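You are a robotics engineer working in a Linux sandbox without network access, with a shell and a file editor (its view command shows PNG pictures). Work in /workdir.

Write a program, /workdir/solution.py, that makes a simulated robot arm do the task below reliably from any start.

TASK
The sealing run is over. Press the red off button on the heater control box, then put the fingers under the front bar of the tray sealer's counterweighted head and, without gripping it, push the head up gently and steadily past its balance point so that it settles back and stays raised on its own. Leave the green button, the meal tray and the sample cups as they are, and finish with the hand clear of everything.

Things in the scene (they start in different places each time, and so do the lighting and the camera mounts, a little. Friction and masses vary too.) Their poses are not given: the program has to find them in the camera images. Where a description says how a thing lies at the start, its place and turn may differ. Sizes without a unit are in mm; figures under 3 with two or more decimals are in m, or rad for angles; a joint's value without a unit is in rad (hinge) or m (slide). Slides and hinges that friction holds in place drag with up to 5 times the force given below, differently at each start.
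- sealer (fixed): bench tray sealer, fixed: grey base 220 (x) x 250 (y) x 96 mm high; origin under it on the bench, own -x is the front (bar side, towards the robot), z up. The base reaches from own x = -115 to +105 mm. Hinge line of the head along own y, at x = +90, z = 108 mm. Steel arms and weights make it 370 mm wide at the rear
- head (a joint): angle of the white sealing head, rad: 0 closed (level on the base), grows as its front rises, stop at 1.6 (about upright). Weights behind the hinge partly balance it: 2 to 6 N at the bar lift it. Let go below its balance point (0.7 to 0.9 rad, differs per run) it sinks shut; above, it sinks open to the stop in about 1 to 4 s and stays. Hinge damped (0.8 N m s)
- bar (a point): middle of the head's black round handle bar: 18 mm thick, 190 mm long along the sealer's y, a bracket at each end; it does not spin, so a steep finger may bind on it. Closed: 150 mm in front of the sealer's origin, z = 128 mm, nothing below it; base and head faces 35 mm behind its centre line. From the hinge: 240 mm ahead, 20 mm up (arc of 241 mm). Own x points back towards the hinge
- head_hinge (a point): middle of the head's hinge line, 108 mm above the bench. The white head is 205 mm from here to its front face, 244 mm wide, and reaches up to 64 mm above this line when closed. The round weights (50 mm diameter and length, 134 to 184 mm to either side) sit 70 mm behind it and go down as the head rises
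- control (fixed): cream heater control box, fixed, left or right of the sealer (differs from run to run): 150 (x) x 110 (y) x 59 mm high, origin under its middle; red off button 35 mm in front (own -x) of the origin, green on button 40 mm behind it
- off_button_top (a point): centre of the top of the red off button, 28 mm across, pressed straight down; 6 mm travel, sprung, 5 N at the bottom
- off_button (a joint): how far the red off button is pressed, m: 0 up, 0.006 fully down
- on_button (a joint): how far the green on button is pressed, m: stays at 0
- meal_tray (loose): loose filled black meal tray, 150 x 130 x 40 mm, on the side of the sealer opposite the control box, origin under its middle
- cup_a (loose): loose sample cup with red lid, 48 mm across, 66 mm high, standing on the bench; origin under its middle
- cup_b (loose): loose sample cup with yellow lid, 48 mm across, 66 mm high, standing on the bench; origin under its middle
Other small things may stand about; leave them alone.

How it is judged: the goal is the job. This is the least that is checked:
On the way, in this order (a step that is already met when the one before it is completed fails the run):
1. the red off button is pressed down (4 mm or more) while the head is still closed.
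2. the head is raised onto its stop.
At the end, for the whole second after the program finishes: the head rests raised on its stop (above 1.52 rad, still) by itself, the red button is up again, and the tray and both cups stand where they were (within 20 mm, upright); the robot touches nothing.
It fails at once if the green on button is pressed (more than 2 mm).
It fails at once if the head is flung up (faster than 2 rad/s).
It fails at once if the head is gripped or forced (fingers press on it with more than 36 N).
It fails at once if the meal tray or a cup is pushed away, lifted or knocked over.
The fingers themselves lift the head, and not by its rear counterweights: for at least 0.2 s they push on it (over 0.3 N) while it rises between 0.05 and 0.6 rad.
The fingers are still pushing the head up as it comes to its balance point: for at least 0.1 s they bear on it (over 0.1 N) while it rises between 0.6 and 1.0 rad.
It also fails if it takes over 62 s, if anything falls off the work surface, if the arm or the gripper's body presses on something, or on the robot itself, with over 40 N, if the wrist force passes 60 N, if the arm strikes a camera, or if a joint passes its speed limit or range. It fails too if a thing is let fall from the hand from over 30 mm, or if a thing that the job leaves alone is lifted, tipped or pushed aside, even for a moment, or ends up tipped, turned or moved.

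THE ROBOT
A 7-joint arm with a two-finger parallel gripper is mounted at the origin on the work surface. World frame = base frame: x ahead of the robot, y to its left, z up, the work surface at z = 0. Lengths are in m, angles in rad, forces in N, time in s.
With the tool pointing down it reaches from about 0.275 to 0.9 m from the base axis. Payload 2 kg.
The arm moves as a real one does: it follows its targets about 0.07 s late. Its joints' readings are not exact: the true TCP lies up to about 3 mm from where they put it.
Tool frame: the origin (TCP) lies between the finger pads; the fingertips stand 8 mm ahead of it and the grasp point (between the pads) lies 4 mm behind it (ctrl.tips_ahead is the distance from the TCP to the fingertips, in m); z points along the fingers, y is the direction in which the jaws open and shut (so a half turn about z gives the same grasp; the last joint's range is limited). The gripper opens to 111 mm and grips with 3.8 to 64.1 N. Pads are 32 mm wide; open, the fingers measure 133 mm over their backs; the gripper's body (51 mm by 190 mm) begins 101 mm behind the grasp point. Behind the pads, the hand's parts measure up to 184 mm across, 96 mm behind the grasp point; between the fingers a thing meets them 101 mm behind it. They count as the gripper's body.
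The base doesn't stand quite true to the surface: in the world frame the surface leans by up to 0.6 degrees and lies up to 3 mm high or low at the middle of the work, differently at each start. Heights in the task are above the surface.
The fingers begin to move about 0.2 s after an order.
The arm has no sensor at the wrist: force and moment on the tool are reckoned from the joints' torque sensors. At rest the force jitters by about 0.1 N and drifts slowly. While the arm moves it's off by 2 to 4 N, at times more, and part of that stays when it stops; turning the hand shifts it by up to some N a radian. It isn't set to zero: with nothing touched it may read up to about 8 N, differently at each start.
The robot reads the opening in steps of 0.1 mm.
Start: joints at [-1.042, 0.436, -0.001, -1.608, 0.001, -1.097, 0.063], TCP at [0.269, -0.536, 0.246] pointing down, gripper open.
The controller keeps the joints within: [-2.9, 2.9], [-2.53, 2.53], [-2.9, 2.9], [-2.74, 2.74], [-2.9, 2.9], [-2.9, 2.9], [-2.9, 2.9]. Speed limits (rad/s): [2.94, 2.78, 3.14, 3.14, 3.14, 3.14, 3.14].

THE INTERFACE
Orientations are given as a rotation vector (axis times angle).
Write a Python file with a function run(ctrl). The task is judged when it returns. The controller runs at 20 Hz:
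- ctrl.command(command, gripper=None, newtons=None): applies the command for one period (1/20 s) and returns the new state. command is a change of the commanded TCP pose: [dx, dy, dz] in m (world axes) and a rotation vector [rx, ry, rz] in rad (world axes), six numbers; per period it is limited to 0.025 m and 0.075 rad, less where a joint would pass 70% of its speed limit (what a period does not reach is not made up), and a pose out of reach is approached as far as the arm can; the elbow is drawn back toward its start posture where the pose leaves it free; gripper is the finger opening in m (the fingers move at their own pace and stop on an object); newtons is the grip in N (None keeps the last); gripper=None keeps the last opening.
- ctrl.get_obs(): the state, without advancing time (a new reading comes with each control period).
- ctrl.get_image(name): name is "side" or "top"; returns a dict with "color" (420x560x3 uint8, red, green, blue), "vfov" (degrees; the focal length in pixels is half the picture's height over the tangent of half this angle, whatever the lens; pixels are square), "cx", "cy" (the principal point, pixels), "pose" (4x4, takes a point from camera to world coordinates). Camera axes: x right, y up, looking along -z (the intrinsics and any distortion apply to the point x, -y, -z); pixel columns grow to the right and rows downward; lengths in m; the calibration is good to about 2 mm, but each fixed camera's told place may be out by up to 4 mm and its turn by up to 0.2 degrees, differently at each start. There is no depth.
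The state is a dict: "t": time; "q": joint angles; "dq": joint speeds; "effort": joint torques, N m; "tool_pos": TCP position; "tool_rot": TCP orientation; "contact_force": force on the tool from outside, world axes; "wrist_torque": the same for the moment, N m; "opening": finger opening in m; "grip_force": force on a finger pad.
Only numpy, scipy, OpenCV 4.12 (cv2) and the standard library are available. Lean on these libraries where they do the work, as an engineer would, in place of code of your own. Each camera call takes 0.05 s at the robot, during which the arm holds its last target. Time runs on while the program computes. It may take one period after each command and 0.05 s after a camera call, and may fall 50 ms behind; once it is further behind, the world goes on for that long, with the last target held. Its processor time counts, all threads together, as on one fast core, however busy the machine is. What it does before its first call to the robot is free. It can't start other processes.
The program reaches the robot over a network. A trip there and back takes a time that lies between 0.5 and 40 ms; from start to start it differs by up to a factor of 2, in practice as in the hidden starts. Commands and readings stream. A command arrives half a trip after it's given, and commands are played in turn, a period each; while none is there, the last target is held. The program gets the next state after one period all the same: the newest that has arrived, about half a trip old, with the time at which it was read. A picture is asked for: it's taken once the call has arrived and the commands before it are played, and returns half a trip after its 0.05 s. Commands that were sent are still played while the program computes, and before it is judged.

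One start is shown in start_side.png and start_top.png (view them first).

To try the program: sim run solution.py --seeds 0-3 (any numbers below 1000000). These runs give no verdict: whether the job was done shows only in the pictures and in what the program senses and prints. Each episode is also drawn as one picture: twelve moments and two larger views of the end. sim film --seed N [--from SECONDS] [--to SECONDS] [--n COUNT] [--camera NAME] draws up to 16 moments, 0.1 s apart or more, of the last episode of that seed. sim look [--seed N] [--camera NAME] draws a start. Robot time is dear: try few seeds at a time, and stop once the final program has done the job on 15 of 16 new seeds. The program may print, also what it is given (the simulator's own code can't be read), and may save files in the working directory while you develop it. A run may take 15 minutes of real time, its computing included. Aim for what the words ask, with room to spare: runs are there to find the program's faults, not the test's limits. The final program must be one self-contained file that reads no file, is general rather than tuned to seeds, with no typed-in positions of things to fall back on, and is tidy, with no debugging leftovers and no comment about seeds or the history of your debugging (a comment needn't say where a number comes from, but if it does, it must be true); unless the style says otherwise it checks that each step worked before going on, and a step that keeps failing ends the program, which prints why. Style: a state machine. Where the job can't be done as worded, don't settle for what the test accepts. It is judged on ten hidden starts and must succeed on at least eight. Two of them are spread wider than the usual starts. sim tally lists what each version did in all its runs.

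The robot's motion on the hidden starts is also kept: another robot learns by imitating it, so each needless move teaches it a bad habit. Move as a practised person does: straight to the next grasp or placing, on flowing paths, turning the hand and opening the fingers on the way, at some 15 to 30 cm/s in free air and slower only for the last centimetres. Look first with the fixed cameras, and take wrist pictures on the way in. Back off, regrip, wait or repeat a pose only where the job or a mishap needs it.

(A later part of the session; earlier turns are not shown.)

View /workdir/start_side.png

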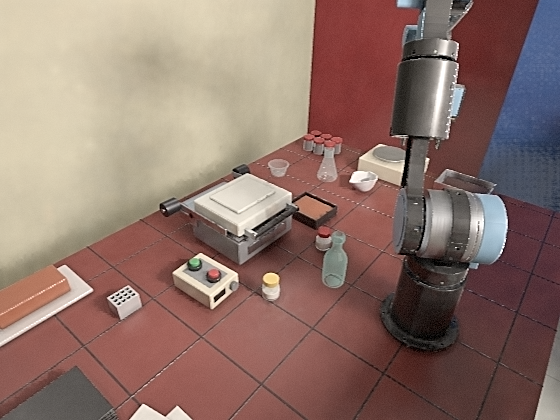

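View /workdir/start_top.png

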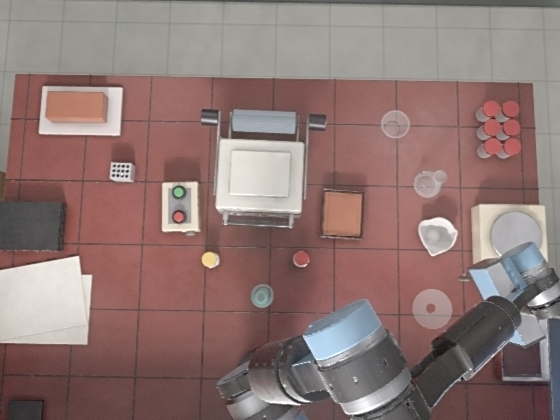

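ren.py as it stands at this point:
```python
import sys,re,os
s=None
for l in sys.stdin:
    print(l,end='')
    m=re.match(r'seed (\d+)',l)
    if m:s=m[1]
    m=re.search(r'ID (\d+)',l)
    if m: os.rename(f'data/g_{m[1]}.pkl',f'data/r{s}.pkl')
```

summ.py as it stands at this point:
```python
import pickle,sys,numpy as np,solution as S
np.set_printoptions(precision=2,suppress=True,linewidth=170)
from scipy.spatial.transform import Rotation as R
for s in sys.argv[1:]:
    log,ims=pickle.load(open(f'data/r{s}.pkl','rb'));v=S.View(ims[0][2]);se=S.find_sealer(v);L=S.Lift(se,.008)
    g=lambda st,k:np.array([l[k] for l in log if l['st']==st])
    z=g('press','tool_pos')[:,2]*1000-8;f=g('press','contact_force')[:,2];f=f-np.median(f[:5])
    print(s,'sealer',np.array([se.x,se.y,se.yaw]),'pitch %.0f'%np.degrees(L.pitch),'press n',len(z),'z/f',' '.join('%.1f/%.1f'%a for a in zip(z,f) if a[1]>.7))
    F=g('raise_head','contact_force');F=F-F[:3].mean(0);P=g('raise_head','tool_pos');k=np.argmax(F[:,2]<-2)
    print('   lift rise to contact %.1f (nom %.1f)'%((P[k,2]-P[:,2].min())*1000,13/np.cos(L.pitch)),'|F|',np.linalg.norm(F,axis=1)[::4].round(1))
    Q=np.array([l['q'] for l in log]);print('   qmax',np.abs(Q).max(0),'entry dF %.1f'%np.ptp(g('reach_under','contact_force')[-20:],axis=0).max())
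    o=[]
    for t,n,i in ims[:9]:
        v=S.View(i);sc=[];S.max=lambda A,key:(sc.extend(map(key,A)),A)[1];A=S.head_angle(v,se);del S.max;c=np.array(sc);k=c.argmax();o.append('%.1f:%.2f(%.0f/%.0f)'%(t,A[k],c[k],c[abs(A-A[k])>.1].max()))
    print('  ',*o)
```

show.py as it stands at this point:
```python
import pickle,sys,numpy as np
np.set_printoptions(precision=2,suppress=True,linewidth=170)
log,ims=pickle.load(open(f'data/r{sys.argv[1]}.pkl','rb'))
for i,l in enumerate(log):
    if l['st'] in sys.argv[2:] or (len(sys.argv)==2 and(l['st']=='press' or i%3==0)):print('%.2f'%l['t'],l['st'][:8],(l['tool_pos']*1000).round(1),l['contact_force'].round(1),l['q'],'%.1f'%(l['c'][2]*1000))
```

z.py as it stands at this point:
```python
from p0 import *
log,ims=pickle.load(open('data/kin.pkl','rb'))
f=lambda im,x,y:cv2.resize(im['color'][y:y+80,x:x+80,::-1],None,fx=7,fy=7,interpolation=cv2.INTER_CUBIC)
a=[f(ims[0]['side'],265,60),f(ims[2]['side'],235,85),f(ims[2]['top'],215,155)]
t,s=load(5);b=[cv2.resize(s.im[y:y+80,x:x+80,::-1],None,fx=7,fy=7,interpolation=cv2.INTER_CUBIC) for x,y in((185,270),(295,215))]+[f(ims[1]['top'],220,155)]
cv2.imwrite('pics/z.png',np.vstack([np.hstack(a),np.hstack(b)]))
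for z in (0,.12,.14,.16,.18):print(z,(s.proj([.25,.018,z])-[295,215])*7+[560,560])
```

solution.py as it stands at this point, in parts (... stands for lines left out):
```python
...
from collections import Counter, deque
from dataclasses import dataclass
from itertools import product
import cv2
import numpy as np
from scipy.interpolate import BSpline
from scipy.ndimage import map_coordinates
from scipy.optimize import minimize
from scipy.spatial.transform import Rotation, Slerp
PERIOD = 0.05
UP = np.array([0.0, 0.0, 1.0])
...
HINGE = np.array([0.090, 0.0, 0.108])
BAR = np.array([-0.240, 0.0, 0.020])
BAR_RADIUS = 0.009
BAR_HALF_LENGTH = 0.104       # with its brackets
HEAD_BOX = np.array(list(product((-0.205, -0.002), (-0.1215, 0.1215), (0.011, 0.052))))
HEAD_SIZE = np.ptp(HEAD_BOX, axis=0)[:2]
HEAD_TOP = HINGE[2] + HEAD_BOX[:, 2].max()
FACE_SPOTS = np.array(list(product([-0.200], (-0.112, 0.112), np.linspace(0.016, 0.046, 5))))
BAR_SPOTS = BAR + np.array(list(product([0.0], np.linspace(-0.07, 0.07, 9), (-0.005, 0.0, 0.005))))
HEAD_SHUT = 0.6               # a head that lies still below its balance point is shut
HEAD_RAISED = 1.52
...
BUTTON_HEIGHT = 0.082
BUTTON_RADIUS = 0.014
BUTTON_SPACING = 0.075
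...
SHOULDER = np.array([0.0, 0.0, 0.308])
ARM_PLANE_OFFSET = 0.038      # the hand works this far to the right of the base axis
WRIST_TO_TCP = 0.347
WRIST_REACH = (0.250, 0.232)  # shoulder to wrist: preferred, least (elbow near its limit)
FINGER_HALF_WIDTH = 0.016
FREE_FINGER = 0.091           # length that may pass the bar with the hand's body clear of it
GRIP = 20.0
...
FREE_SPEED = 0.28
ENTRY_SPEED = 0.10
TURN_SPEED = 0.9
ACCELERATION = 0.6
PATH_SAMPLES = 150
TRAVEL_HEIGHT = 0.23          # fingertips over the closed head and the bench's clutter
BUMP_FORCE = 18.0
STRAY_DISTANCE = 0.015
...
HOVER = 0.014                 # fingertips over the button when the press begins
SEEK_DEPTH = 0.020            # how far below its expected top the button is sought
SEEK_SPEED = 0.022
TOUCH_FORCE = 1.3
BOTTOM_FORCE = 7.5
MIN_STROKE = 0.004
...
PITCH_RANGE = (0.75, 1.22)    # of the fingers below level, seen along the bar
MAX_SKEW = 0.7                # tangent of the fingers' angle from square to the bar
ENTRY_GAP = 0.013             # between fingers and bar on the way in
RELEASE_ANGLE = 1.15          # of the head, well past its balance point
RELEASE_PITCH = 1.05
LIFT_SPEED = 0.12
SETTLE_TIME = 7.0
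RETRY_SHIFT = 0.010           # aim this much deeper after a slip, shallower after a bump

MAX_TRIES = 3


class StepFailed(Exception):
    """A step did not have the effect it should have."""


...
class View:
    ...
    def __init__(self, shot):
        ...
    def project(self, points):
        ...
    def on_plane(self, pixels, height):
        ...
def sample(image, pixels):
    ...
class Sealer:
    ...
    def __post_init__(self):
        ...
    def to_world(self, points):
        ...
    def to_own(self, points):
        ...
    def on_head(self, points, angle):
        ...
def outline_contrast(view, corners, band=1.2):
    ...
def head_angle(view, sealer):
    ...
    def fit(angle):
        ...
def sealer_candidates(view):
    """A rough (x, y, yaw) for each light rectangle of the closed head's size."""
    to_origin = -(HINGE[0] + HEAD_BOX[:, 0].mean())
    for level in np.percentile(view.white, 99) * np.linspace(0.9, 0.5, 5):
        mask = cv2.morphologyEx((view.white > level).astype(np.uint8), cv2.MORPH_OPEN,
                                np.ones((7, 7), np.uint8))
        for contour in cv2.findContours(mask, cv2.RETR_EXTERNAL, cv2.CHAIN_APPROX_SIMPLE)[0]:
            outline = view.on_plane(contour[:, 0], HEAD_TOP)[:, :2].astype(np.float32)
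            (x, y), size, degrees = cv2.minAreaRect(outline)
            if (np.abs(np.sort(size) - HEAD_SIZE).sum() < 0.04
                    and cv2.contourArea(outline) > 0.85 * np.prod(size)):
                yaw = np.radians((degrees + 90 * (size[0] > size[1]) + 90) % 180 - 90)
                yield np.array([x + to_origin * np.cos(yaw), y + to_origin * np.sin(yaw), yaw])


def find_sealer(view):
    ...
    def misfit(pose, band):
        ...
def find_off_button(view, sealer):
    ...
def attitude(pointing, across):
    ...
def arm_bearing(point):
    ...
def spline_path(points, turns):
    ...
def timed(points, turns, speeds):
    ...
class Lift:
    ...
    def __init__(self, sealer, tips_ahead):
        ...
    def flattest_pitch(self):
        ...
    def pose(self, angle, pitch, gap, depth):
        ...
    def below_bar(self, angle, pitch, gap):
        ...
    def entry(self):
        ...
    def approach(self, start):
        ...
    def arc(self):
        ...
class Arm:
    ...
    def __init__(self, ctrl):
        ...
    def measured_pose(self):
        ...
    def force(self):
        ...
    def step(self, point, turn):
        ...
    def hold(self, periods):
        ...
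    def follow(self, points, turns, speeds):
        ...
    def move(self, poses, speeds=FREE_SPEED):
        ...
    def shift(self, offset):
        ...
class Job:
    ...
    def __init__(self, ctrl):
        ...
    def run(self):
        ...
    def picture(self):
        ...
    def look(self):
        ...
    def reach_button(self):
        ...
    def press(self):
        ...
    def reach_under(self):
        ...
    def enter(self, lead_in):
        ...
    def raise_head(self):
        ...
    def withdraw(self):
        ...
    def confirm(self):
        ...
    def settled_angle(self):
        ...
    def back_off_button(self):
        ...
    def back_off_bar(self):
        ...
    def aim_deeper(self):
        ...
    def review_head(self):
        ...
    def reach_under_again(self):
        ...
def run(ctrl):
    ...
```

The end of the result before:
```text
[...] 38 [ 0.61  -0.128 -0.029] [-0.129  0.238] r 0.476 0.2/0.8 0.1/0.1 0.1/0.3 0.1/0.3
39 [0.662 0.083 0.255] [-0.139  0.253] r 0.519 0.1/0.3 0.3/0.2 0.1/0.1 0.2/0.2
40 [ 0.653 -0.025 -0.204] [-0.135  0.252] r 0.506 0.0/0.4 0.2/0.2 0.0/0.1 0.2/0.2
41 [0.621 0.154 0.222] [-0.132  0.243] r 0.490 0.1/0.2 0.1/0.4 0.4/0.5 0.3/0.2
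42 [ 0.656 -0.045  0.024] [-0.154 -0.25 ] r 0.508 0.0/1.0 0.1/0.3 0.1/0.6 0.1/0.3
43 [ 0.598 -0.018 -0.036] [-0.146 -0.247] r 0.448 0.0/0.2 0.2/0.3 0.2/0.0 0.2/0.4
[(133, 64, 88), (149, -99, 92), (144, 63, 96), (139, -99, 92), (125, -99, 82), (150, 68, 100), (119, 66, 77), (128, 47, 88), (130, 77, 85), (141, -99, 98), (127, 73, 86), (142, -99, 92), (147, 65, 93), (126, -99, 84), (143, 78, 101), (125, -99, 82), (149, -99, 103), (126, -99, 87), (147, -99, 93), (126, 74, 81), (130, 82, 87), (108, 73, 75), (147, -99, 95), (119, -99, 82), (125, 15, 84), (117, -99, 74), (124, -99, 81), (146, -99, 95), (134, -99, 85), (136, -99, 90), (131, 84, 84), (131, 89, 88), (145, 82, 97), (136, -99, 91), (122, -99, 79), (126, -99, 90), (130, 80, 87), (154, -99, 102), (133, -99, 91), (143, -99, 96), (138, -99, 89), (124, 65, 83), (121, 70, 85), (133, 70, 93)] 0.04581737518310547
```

```bash
cd /workdir; python - <<'E'
import pickle,numpy as np,solution as S
for s in (0,8,20,21,30,31,32):
    v=S.View(pickle.load(open(f'/workdir/data/{"s" if s<20 else "r"}{s}.pkl','rb'))['top'])
    print(s,[(np.round(p,2).tolist(),round(S.outline_contrast(v,S.Sealer(*p).on_head(S.HEAD_BOX,0),6))) for p in S.sealer_candidates(v)])
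E
```

```text
0 [([0.25, 0.61, 0.04], 64), ([0.25, 0.61, 0.04], 57), ([0.6, 0.02, -0.13], 133), ([0.25, 0.61, 0.04], 60), ([0.6, 0.02, -0.13], 131), ([0.26, 0.61, -0.01], 46), ([0.6, 0.02, -0.13], 130), ([0.25, 0.61, 0.04], 54)]
8 [([0.24, 0.59, -1.51], 76), ([0.62, -0.06, -0.31], 130), ([0.24, 0.59, -1.55], 71), ([0.62, -0.06, -0.29], 126), ([0.24, 0.59, -1.51], 77), ([0.61, -0.07, -0.3], 123), ([0.24, 0.59, -1.55], 71)]
20 [([0.25, 0.61, 0.03], 66), ([0.25, 0.61, 0.0], 69), ([0.23, 0.59, -1.53], 82), ([0.58, 0.05, 0.19], 130), ([0.25, 0.61, 0.01], 58), ([0.57, 0.05, 0.2], 128), ([0.23, 0.59, -1.53], 82), ([0.57, 0.05, 0.19], 126)]
21 [([0.24, 0.6, -1.55], 71), ([0.24, 0.6, -1.53], 73), ([0.24, 0.6, -1.55], 71), ([0.58, -0.04, -0.32], 108), ([0.24, 0.6, -1.55], 71), ([0.57, -0.04, -0.33], 107), ([0.24, 0.6, -1.55], 72)]
30 [([0.24, 0.61, 0.03], 84), ([0.24, 0.61, 0.03], 81), ([0.24, 0.61, 0.03], 81), ([0.62, -0.09, -0.17], 131), ([0.61, -0.09, -0.17], 128), ([0.61, -0.09, -0.17], 124), ([1.01, -0.68, -0.02], 17)]
31 [([0.25, 0.61, 0.02], 58), ([0.23, 0.59, -1.5], 89), ([0.24, 0.59, -1.5], 88), ([0.65, -0.19, -0.24], 131), ([0.24, 0.59, -1.5], 88), ([0.65, -0.19, -0.23], 123), ([0.23, 0.59, -1.5], 89)]
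32 [([0.25, 0.63, 0.02], 80), ([0.25, 0.63, 0.02], 82), ([0.64, 0.12, 0.41], 145), ([0.64, 0.12, 0.41], 144), ([0.64, 0.11, 0.4], 126), ([0.64, 0.12, 0.4], 121)]
```

```bash
cd /workdir; python - <<'E'
s=open('solution.py').read()
a='''            outline = view.on_plane(contour[:, 0], HEAD_TOP)'''
s=s.replace(a,'''            cropped = contour.min() == 0 or (contour + 1 == mask.shape[::-1]).any()
'''+a)
s=s.replace('''            if (np.abs(np.sort(size) - HEAD_SIZE).sum() < 0.04
''','''            if (not cropped and np.abs(np.sort(size) - HEAD_SIZE).sum() < 0.04
''').replace("for each light rectangle of","for each whole, light rectangle of")
open('solution.py','w').write(s)
import pickle,numpy as np,solution as S
w=[]
for s in range(44):
    v=S.View(pickle.load(open(f'/workdir/data/{"s" if s<20 else "r"}{s}.pkl','rb'))['top']);se=S.find_sealer(v);S.find_off_button(v,se)
    w.append(round(max([S.outline_contrast(v,S.Sealer(*p).on_head(S.HEAD_BOX,0),6) for p in S.sealer_candidates(v) if np.linalg.norm(p-[se.x,se.y,se.yaw])>.08],default=0)))
print(w)
E
sim run solution.py --seeds 100-103
```

```text
[0, 0, 0, 0, 0, 0, 0, 47, 0, 0, 0, 0, 0, 0, 0, 0, 0, 0, 0, 0, 0, 0, 0, 0, 0, 0, 0, 0, 0, 0, 17, 0, 0, 0, 0, 0, 0, 0, 0, 0, 0, 0, 0, 0]
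seed 100: ran (14.01 s)
  peaks (forces smoothed over 0.04 s; joint_speed as a share of its limit): {'wrist_N': 10.87, 'joint_speed': 0.41}
  printed:
    The off button was pressed and the head rests on its stop.
seed 101: ran (12.08 s)
  peaks (forces smoothed over 0.04 s; joint_speed as a share of its limit): {'wrist_N': 12.57, 'joint_speed': 0.3}
  printed:
    The off button was pressed and the head rests on its stop.
seed 102: ran (12.32 s)
  peaks (forces smoothed over 0.04 s; joint_speed as a share of its limit): {'wrist_N': 13.31, 'joint_speed': 0.29}
  printed:
    The off button was pressed and the head rests on its stop.
seed 103: ran (13.22 s)
  peaks (forces smoothed over 0.04 s; joint_speed as a share of its limit): {'wrist_N': 11.78, 'joint_speed': 0.4}
  printed:
    The off button was pressed and the head rests on its stop.
seed 100 drawn, picture: /workdir/pics/film_58_100.png
seed 101 drawn, picture: /workdir/pics/film_58_101.png
seed 102 drawn, picture: /workdir/pics/film_58_102.png
seed 103 drawn, picture: /workdir/pics/film_58_103.png
4 run
```

```bash
cd /workdir; cat > fm.py <<'E'
import sys,glob,cv2,numpy as np
o=[]
for s in sys.argv[1:]:
    im=cv2.imread(sorted(glob.glob(f'pics/film_*_{s}.png'))[-1])
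    a=cv2.resize(im[:225,:300],(600,450),interpolation=cv2.INTER_CUBIC)
    r=np.hstack([a,im[675:1125,600:1200],im[675:1125,:600]]);cv2.putText(r,s,(10,60),0,1,(0,255,255),2);o.append(r)
cv2.imwrite('pics/z.png',np.vstack(o))
E
python fm.py 100 101 102 103; sim film --seed 101 --from 4.6 --to 10.6 --n 16
```

View /workdir/pics/z.png

View /workdir/pics/part_101_0.png

```text
picture: /workdir/pics/part_1_101.png
```

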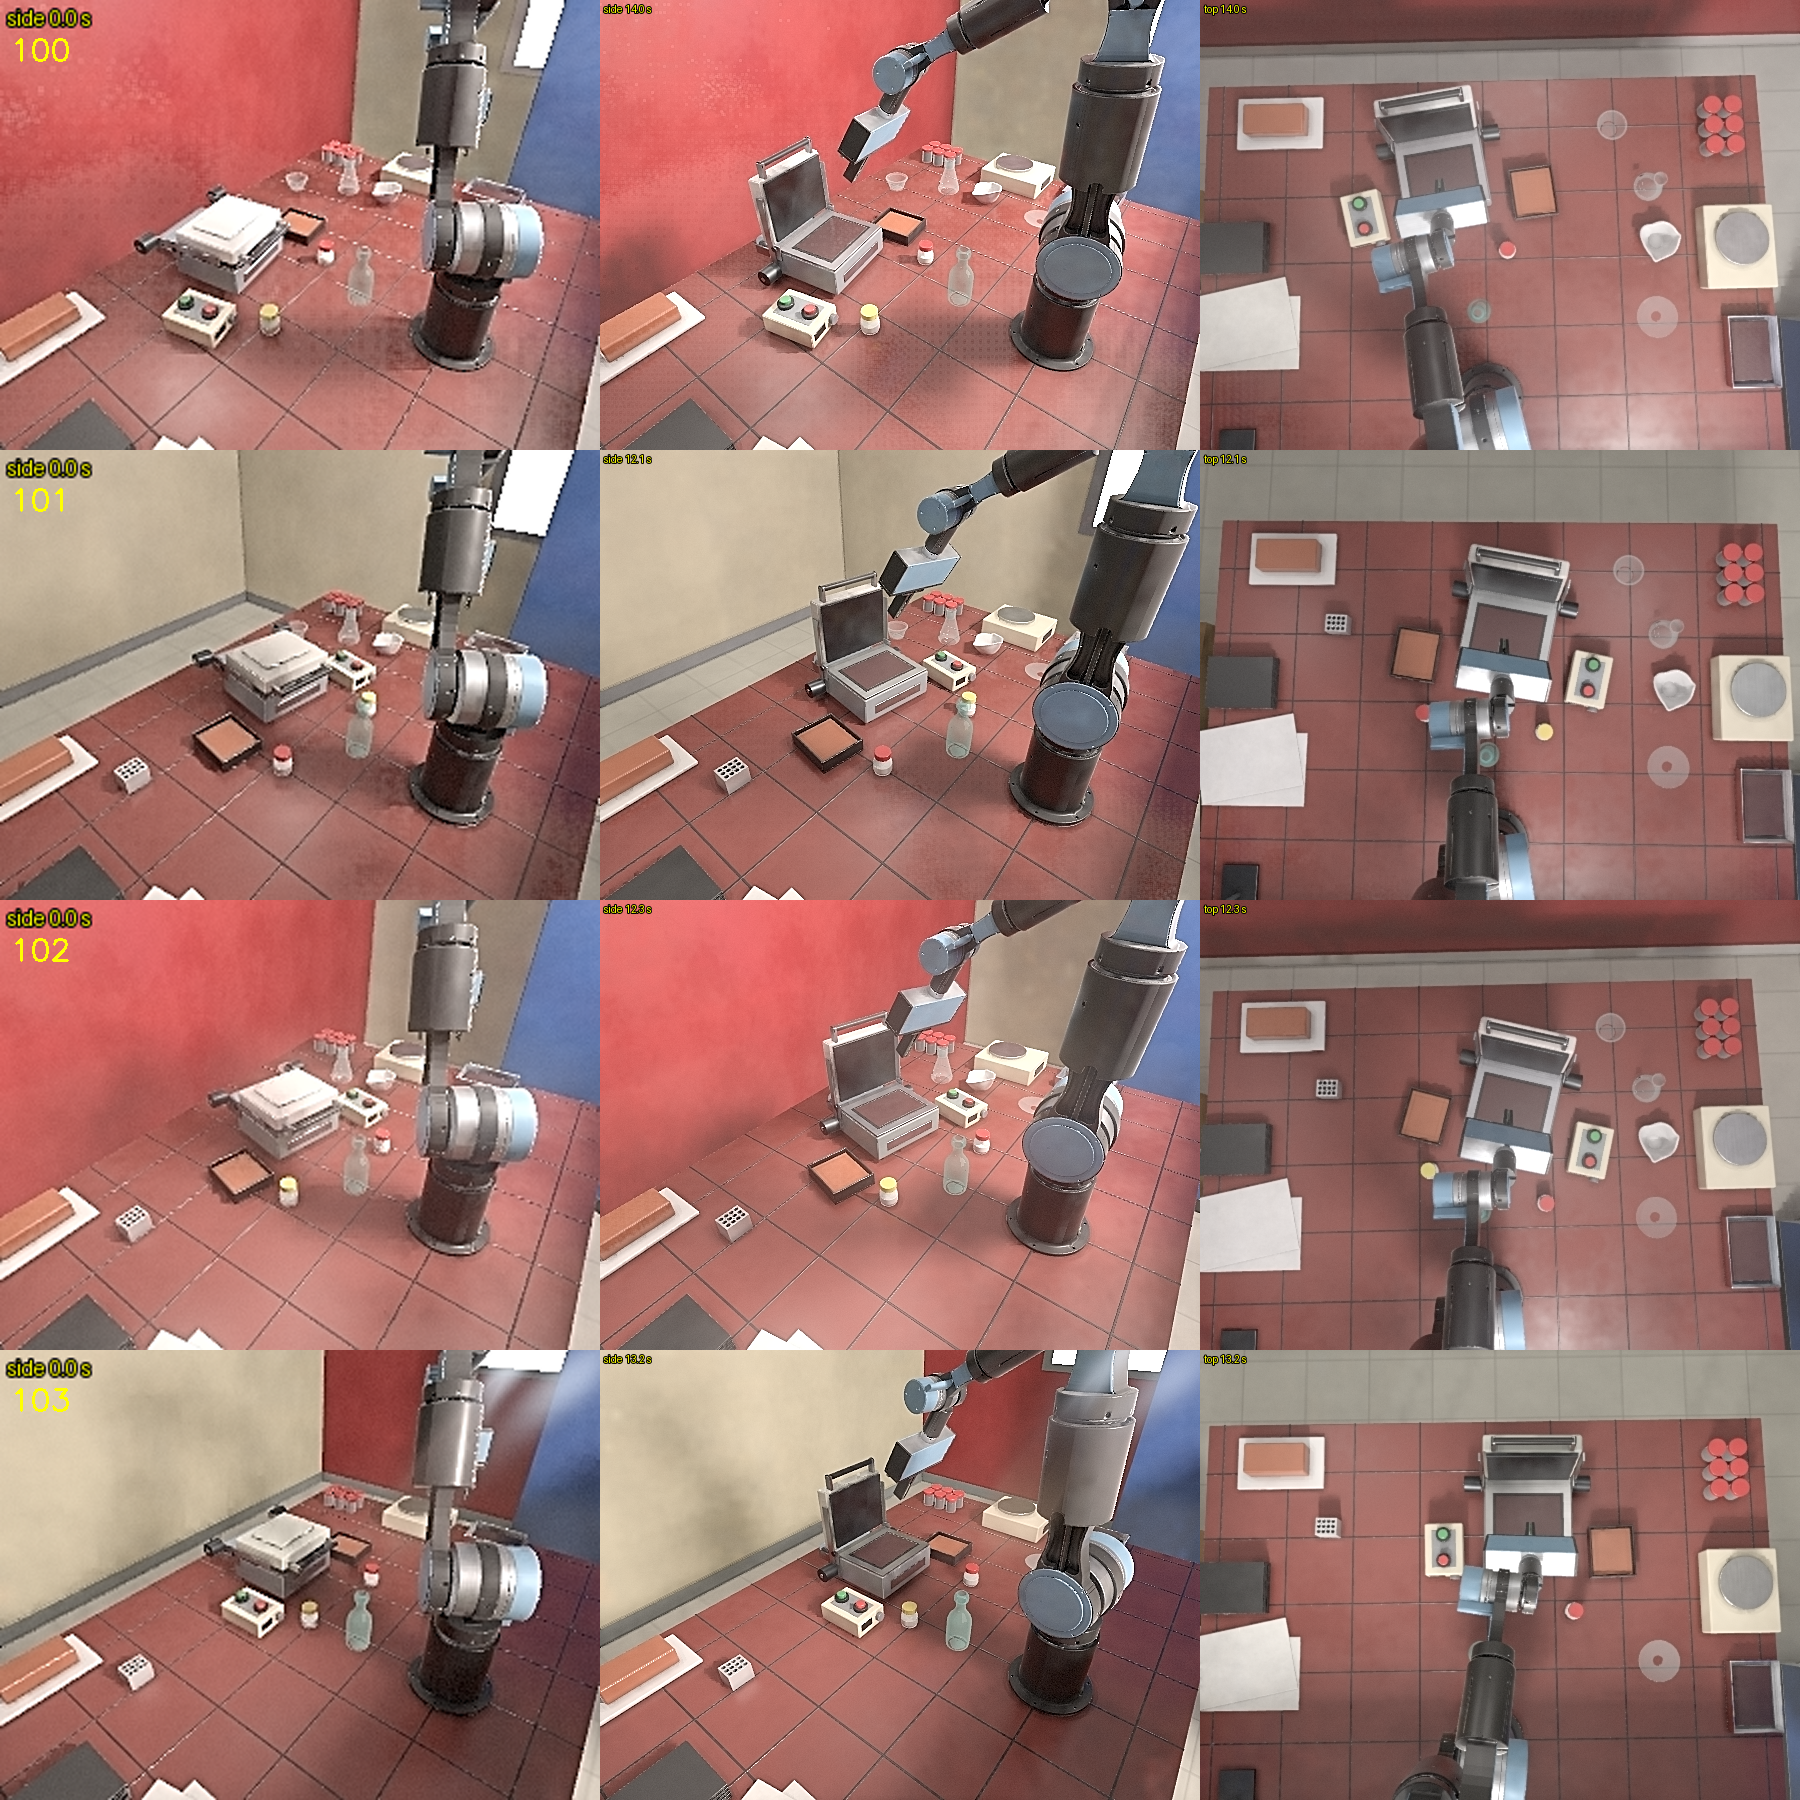

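```text
The path /workdir/pics/part_101_0.png does not exist. Please provide a valid path.
```

View /workdir/pics/part_1_101.png

```bash
cd /workdir; sim run solution.py --seeds 104-109 | grep -v drawn;  sim run solution.py --seeds 110-115 | grep -v drawn; for k in 104 108 112; do python fm.py $k $((k+1)) $((k+2)) $((k+3)); mv pics/z.png pics/v$k.png; done
```

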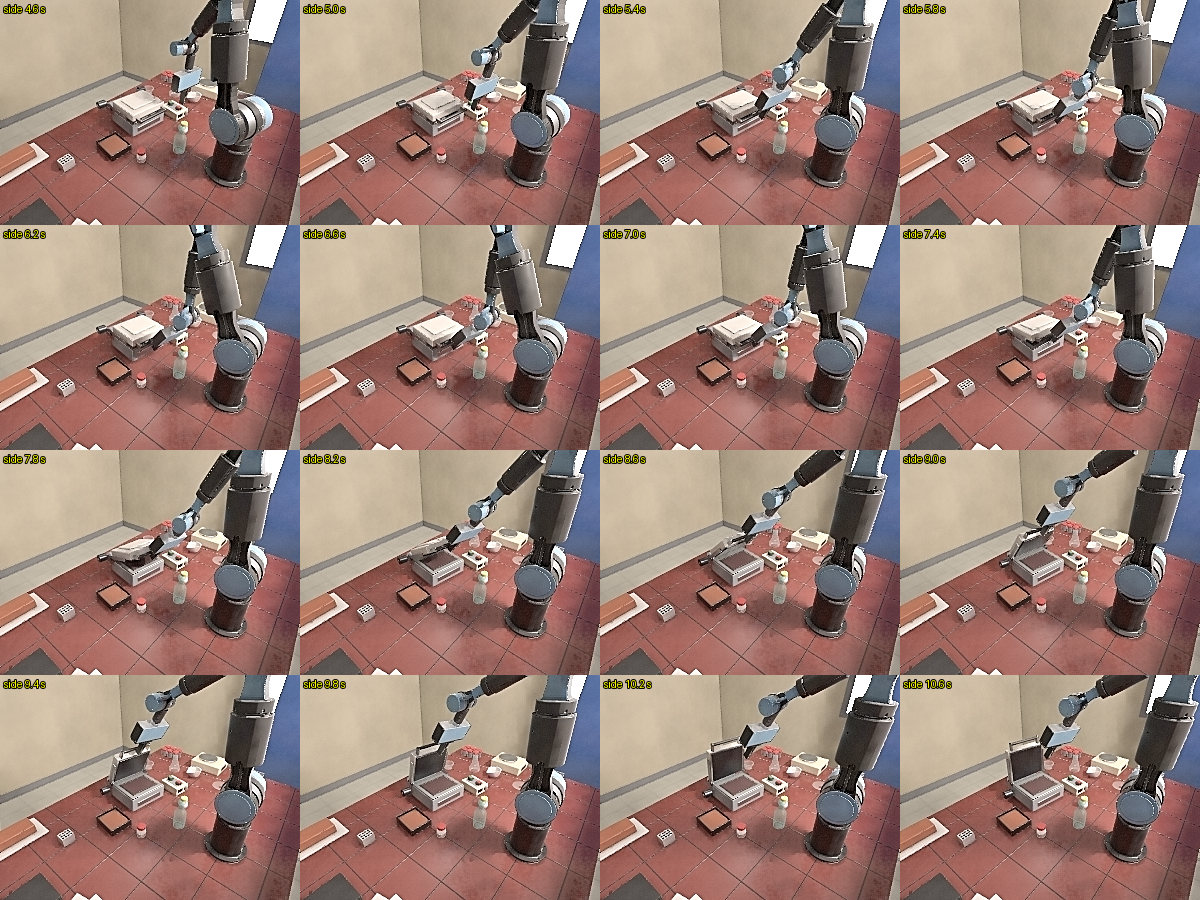

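```text
seed 104: ran (14.17 s)
  peaks (forces smoothed over 0.04 s; joint_speed as a share of its limit): {'wrist_N': 11.02, 'joint_speed': 0.31}
  printed:
    The off button was pressed and the head rests on its stop.
seed 105: ran (12.08 s)
  peaks (forces smoothed over 0.04 s; joint_speed as a share of its limit): {'wrist_N': 12.96, 'joint_speed': 0.44}
  printed:
    The off button was pressed and the head rests on its stop.
seed 106: ran (13.09 s)
  peaks (forces smoothed over 0.04 s; joint_speed as a share of its limit): {'wrist_N': 9.54, 'joint_speed': 0.37}
  printed:
    The off button was pressed and the head rests on its stop.
seed 107: ran (12.4 s)
  peaks (forces smoothed over 0.04 s; joint_speed as a share of its limit): {'wrist_N': 9.52, 'joint_speed': 0.37}
  printed:
    The off button was pressed and the head rests on its stop.
seed 108: ran (12.06 s)
  peaks (forces smoothed over 0.04 s; joint_speed as a share of its limit): {'wrist_N': 11.7, 'joint_speed': 0.41}
  printed:
    The off button was pressed and the head rests on its stop.
seed 109: ran (14.02 s)
  peaks (forces smoothed over 0.04 s; joint_speed as a share of its limit): {'wrist_N': 10.43, 'joint_speed': 0.37}
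  printed:
    The off button was pressed and the head rests on its stop.
6 run
seed 110: ran (27.57 s)
  peaks (forces smoothed over 0.04 s; joint_speed as a share of its limit): {'wrist_N': 24.18, 'joint_speed': 0.75}
  printed:
    Step raise_head failed: the hand met resistance.
    Step raise_head failed: the hand met resistance.
    Step confirm failed: the head came to rest at 0.02 rad.
    Step raise_head failed: the hand met resistance.
    Giving up.
seed 111: ran (13.42 s)
  peaks (forces smoothed over 0.04 s; joint_speed as a share of its limit): {'wrist_N': 11.55, 'joint_speed': 0.42}
  printed:
    The off button was pressed and the head rests on its stop.
seed 112: ran (14.1 s)
  peaks (forces smoothed over 0.04 s; joint_speed as a share of its limit): {'wrist_N': 10.36, 'joint_speed': 0.5}
  printed:
    The off button was pressed and the head rests on its stop.
seed 113: ran (12.17 s)
  peaks (forces smoothed over 0.04 s; joint_speed as a share of its limit): {'wrist_N': 11.43, 'joint_speed': 0.4}
  printed:
    The off button was pressed and the head rests on its stop.
seed 114: ran (13.27 s)
  peaks (forces smoothed over 0.04 s; joint_speed as a share of its limit): {'wrist_N': 11.19, 'joint_speed': 0.35}
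  printed:
    The off button was pressed and the head rests on its stop.
seed 115: ran (12.27 s)
  peaks (forces smoothed over 0.04 s; joint_speed as a share of its limit): {'wrist_N': 12.17, 'joint_speed': 0.37}
  printed:
    The off button was pressed and the head rests on its stop.
6 run
```

```bash
cd /workdir; sed 's/^MAX_TRIES = 3/MAX_TRIES = 1/' solution.py | cat - devtail.py > dev.py; cp pics/film_*_110.png pics/f110.png; sim run dev.py --seeds 110 | python ren.py; python summ.py 110; python show.py 110 reach_under raise_head | tail -75
```

View /workdir/pics/f110.png

```text
seed 110: ran (11.59 s)
  peaks (forces smoothed over 0.04 s; joint_speed as a share of its limit): {'wrist_N': 15.54, 'joint_speed': 0.28}
  printed:
    Step raise_head failed: the hand met resistance.
    Giving up.
    ID 179713181
seed 110 drawn, picture: /workdir/pics/film_71_110.png
1 run
110 sealer [0.59 0.08 0.01] pitch 58 press n 31 z/f 84.3/0.8 82.1/0.9 81.1/3.1 80.0/4.0 79.1/4.1 78.5/4.4 78.1/4.6 77.9/4.9 77.7/5.2 77.5/5.2 77.3/5.3 77.0/5.3 76.8/5.5 76.6/5.6 76.3/5.7 76.1/5.9 75.9/7.9 75.8/12.1
   lift rise to contact 39.3 (nom 24.4) |F| [ 0.5  1.   0.8  0.9  3.3  4.8  6.6  9.4 16.1  1.7]
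   qmax [1.04 0.53 0.4  2.66 0.2  1.1  0.89] entry dF 2.3
   0.1:0.00(152/118)
6.57 reach_un [391.  280.1 158.5] [-1.6  5.1 -0.4] [ 0.65  0.3   0.06 -2.08 -0.03 -0.69  0.72] 1.5
6.62 reach_un [385.3 269.1 160.1] [-1.2  5.1 -0.1] [ 0.65  0.28  0.05 -2.11 -0.03 -0.66  0.71] 1.1
6.67 reach_un [380.8 257.1 161.7] [-0.3  5.6  1.1] [ 0.65  0.25  0.04 -2.15 -0.03 -0.64  0.69] 0.8
6.72 reach_un [377.4 244.3 163.1] [-1.4  5.3 -0.2] [ 0.65  0.23  0.02 -2.18 -0.03 -0.61  0.67] 0.5
6.77 reach_un [375.1 230.9 164.2] [-1.9  5.1  0.2] [ 0.64  0.21  0.01 -2.21 -0.03 -0.58  0.65] 0.2
6.82 reach_un [373.9 217.5 164.9] [-1.2  5.5  0.5] [ 0.64  0.19 -0.01 -2.24 -0.03 -0.55  0.63] 0.0
6.87 reach_un [373.6 204.  165.2] [-1.8  5.   0.2] [ 0.63  0.17 -0.02 -2.27 -0.03 -0.52  0.6 ] -0.2
6.92 reach_un [373.8 190.6 165.2] [-1.7  5.3  0.7] [ 0.61  0.16 -0.04 -2.29 -0.03 -0.49  0.57] -0.5
6.97 reach_un [374.2 177.2 164.8] [-2.2  6.   0.9] [ 0.6   0.14 -0.05 -2.32 -0.02 -0.46  0.54] -0.9
7.02 reach_un [374.6 163.7 164.1] [-1.6  5.6 -0.2] [ 0.58  0.13 -0.07 -2.34 -0.02 -0.43  0.5 ] -1.4
7.07 reach_un [375.1 150.3 163.1] [-1.8  5.2  0.2] [ 0.56  0.12 -0.08 -2.37 -0.01 -0.4   0.46] -2.1
7.12 reach_un [375.5 137.  161.6] [-1.2  4.7  0.4] [ 0.54  0.11 -0.09 -2.39  0.   -0.37  0.42] -2.7
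7.17 reach_un [376.  124.2 159.6] [-2.   4.   1.2] [ 0.52  0.11 -0.1  -2.41  0.01 -0.33  0.38] -3.4
7.22 reach_un [376.6 112.5 157. ] [-2.4  3.   1.3] [ 0.49  0.1  -0.11 -2.43  0.03 -0.3   0.33] -4.3
7.27 reach_un [377.5 102.5 153.8] [-1.7  2.4  1.6] [ 0.47  0.1  -0.11 -2.45  0.04 -0.27  0.3 ] -4.8
7.32 reach_un [378.9  94.4 150. ] [-1.9  2.6  2.3] [ 0.45  0.11 -0.12 -2.46  0.05 -0.23  0.26] -5.0
7.37 reach_un [380.5  87.5 145.3] [-2.3  3.5  1.6] [ 0.43  0.12 -0.11 -2.48  0.07 -0.19  0.23] -5.3
7.42 reach_un [382.3  82.3 140. ] [-2.1  3.5  1.9] [ 0.41  0.13 -0.1  -2.49  0.09 -0.16  0.19] -5.6
7.47 reach_un [384.7  78.8 134.3] [-1.5  3.9  2.2] [ 0.38  0.15 -0.09 -2.5   0.11 -0.12  0.16] -6.0
7.52 reach_un [387.9  76.9 128.5] [-1.8  3.7  1.6] [ 0.34  0.16 -0.06 -2.52  0.13 -0.07  0.13] -5.4
7.57 reach_un [391.5  76.  122.5] [-2.8  3.9  2.4] [ 0.31  0.18 -0.02 -2.53  0.14 -0.03  0.11] -4.6
7.62 reach_un [394.9  75.7 116.9] [-2.5  4.1  1.8] [ 0.28  0.19  0.01 -2.55  0.15  0.01  0.1 ] -4.0
7.67 reach_un [397.9  75.4 111.9] [-2.7  4.   2.1] [ 0.25  0.21  0.03 -2.56  0.15  0.05  0.09] -3.7
7.72 reach_un [400.7  75.  107.7] [-2.3  4.   1.8] [ 0.23  0.22  0.05 -2.57  0.15  0.09  0.09] -3.7
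7.77 reach_un [403.5  74.8 104.1] [-2.1  3.4  1.1] [ 0.22  0.24  0.07 -2.58  0.15  0.12  0.09] -3.6
7.82 reach_un [406.4  74.7 100.8] [-2.4  4.3  1.9] [ 0.2   0.25  0.08 -2.59  0.15  0.16  0.09] -3.6
7.87 reach_un [409.3  74.9  97.5] [-2.3  4.7  2. ] [ 0.19  0.27  0.09 -2.6   0.14  0.2   0.09] -3.6
7.92 reach_un [412.1  75.1  94.1] [-2.6  4.9  2. ] [ 0.19  0.28  0.1  -2.61  0.14  0.24  0.09] -3.5
7.97 reach_un [414.9  75.3  90.6] [-2.3  4.7  1.7] [ 0.18  0.3   0.11 -2.62  0.13  0.28  0.1 ] -3.5
8.02 reach_un [417.7  75.4  87.1] [-2.5  4.8  2.3] [ 0.17  0.32  0.12 -2.63  0.13  0.32  0.1 ] -3.5
8.07 reach_un [420.5  75.4  83.6] [-2.1  4.3  2.1] [ 0.17  0.34  0.12 -2.63  0.13  0.36  0.1 ] -3.4
8.12 reach_un [423.2  75.5  80.1] [-1.9  4.1  2.4] [ 0.17  0.36  0.12 -2.64  0.12  0.4   0.1 ] -3.3
8.17 reach_un [425.9  75.5  76.6] [-1.4  3.7  2.7] [ 0.16  0.38  0.13 -2.65  0.12  0.44  0.1 ] -2.5
8.22 reach_un [428.1  75.5  73. ] [-0.8  3.5  3. ] [ 0.16  0.4   0.13 -2.66  0.11  0.48  0.1 ] -1.0
8.27 reach_un [428.8  75.2  69.3] [-1.6  3.2  2. ] [ 0.16  0.42  0.13 -2.66  0.11  0.51  0.1 ] -1.0
8.32 raise_he [428.8  75.1  66.8] [-2.4  3.   1.8] [ 0.16  0.43  0.13 -2.66  0.11  0.52  0.1 ] 1.3
8.37 raise_he [429.   75.4  65.8] [-2.1  3.4  1.3] [ 0.16  0.44  0.13 -2.66  0.11  0.53  0.1 ] 1.3
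8.42 raise_he [429.   75.6  66.6] [-2.2  3.7  1.3] [ 0.16  0.43  0.13 -2.66  0.1   0.53  0.1 ] 2.3
8.47 raise_he [428.9  75.6  68.8] [-2.7  3.6  1.2] [ 0.16  0.43  0.13 -2.66  0.1   0.52  0.1 ] 2.7
8.52 raise_he [429.2  75.6  72. ] [-3.1  3.7  1.2] [ 0.16  0.41  0.12 -2.66  0.1   0.51  0.11] 2.7
8.57 raise_he [429.9  75.7  76. ] [-2.9  3.6  1.4] [ 0.16  0.4   0.12 -2.66  0.1   0.5   0.11] 2.7
8.62 raise_he [430.6  75.9  79.8] [-3.   3.7  1.1] [ 0.17  0.39  0.12 -2.66  0.1   0.49  0.11] 2.7
8.67 raise_he [431.   76.1  83.2] [-2.6  4.4  1.4] [ 0.17  0.38  0.12 -2.66  0.1   0.47  0.11] 2.7
8.72 raise_he [431.1  76.2  86. ] [-2.7  3.9  1.7] [ 0.17  0.37  0.11 -2.65  0.09  0.46  0.11] 2.7
8.77 raise_he [430.9  76.2  88.4] [-2.5  4.2  1.6] [ 0.17  0.36  0.11 -2.65  0.09  0.45  0.12] 2.7
8.82 raise_he [430.6  76.2  90.5] [-2.7  4.1  1.6] [ 0.17  0.35  0.11 -2.65  0.09  0.44  0.12] 2.7
8.87 raise_he [430.3  76.1  92.7] [-2.8  4.7  1.4] [ 0.17  0.34  0.11 -2.65  0.09  0.43  0.12] 2.7
8.92 raise_he [430.2  76.1  95. ] [-2.3  4.2  1.5] [ 0.18  0.33  0.1  -2.65  0.09  0.41  0.12] 2.7
8.97 raise_he [430.2  76.   97.4] [-1.9  4.   1.7] [ 0.18  0.32  0.1  -2.64  0.09  0.4   0.12] 2.8
9.02 raise_he [430.4  76.  100. ] [-2.1  4.6  1.7] [ 0.18  0.31  0.1  -2.64  0.08  0.39  0.13] 2.8
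9.07 raise_he [430.5  76.  102.6] [-1.8  3.9  1.7] [ 0.18  0.3   0.1  -2.64  0.08  0.38  0.13] 3.1
9.12 raise_he [430.3  75.9 105.2] [-3.3  4.3 -1.5] [ 0.18  0.29  0.09 -2.64  0.08  0.36  0.13] 3.3
9.17 raise_he [429.6  75.8 107.6] [-3.2  4.9 -2.7] [ 0.18  0.28  0.09 -2.63  0.08  0.34  0.13] 3.6
9.22 raise_he [429.5  75.7 110.7] [-3.   5.2 -2.7] [ 0.19  0.27  0.09 -2.63  0.08  0.33  0.13] 3.8
9.27 raise_he [429.7  75.7 114.1] [-3.6  5.6 -2.3] [ 0.19  0.26  0.09 -2.62  0.08  0.31  0.13] 4.2
9.32 raise_he [430.1  75.7 117.9] [-4.8  5.7 -1.9] [ 0.19  0.25  0.08 -2.62  0.07  0.29  0.13] 4.5
9.37 raise_he [430.4  75.6 122. ] [-5.1  5.8 -2. ] [ 0.19  0.23  0.08 -2.61  0.07  0.27  0.14] 4.9
9.42 raise_he [430.9  75.6 126.4] [-5.7  5.5 -2.4] [ 0.19  0.22  0.08 -2.61  0.07  0.25  0.14] 5.2
9.47 raise_he [431.6  75.6 131.3] [-5.8  5.8 -2.8] [ 0.2   0.2   0.07 -2.6   0.07  0.23  0.14] 5.6
9.52 raise_he [432.4  75.6 136.5] [-6.2  6.5 -2.7] [ 0.2   0.19  0.07 -2.59  0.07  0.2   0.14] 5.8
9.57 raise_he [433.4  75.6 142.1] [-7.1  7.3 -1.9] [ 0.2   0.17  0.07 -2.58  0.07  0.18  0.14] 5.8
9.62 raise_he [434.6  75.6 147.9] [-8.6  7.2 -1.3] [ 0.2   0.15  0.06 -2.57  0.07  0.15  0.14] 5.8
9.67 raise_he [436.   75.6 153.8] [-10.    7.1  -1.4] [ 0.21  0.14  0.06 -2.56  0.07  0.12  0.14] 5.7
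9.72 raise_he [437.5  75.6 159.6] [-10.5   7.3  -0.7] [ 0.21  0.12  0.05 -2.55  0.07  0.1   0.14] 5.7
9.77 raise_he [439.1  75.6 165.3] [-11.7   7.1   0.6] [ 0.22  0.11  0.04 -2.54  0.07  0.07  0.14] 5.6
9.82 raise_he [440.8  75.6 170.9] [-12.4   8.1   0.8] [ 0.22  0.1   0.03 -2.53  0.07  0.04  0.13] 5.6
9.87 raise_he [442.6  75.6 176.4] [-14.4   8.6   1.7] [ 0.23  0.09  0.02 -2.51  0.07  0.02  0.13] 5.5
9.92 raise_he [444.5  75.6 181.8] [-16.5  10.6   2.3] [ 0.24  0.08  0.01 -2.5   0.07 -0.01  0.13] 5.5
9.97 raise_he [446.6  75.6 187.2] [-17.4  11.8   3.2] [ 0.26  0.07 -0.01 -2.48  0.07 -0.03  0.13] 5.4
10.02 raise_he [449.1  75.6 192.7] [-17.5   7.3   4.7] [ 0.28  0.06 -0.03 -2.47  0.07 -0.05  0.13] -16.5
10.07 raise_he [452.3  76.2 195.7] [-7.5  2.6  6. ] [ 0.29  0.06 -0.04 -2.47  0.07 -0.04  0.13] 0.0
10.12 raise_he [453.3  77.7 192.3] [-1.6  4.8  2. ] [ 0.29  0.07 -0.04 -2.48  0.08 -0.01  0.12] 0.0
10.17 raise_he [449.3  78.  185.6] [-3.5  4.3 -0.4] [ 0.28  0.08 -0.03 -2.49  0.09  0.    0.12] 0.0
10.22 raise_he [447.4  77.4 181.8] [-3.4  4.4  0.7] [ 0.28  0.09 -0.02 -2.49  0.09 -0.    0.11] 0.0
10.27 raise_he [447.6  76.5 181.1] [-2.9  3.9  1.6] [ 0.28  0.09 -0.02 -2.49  0.09 -0.    0.11] 0.0
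```

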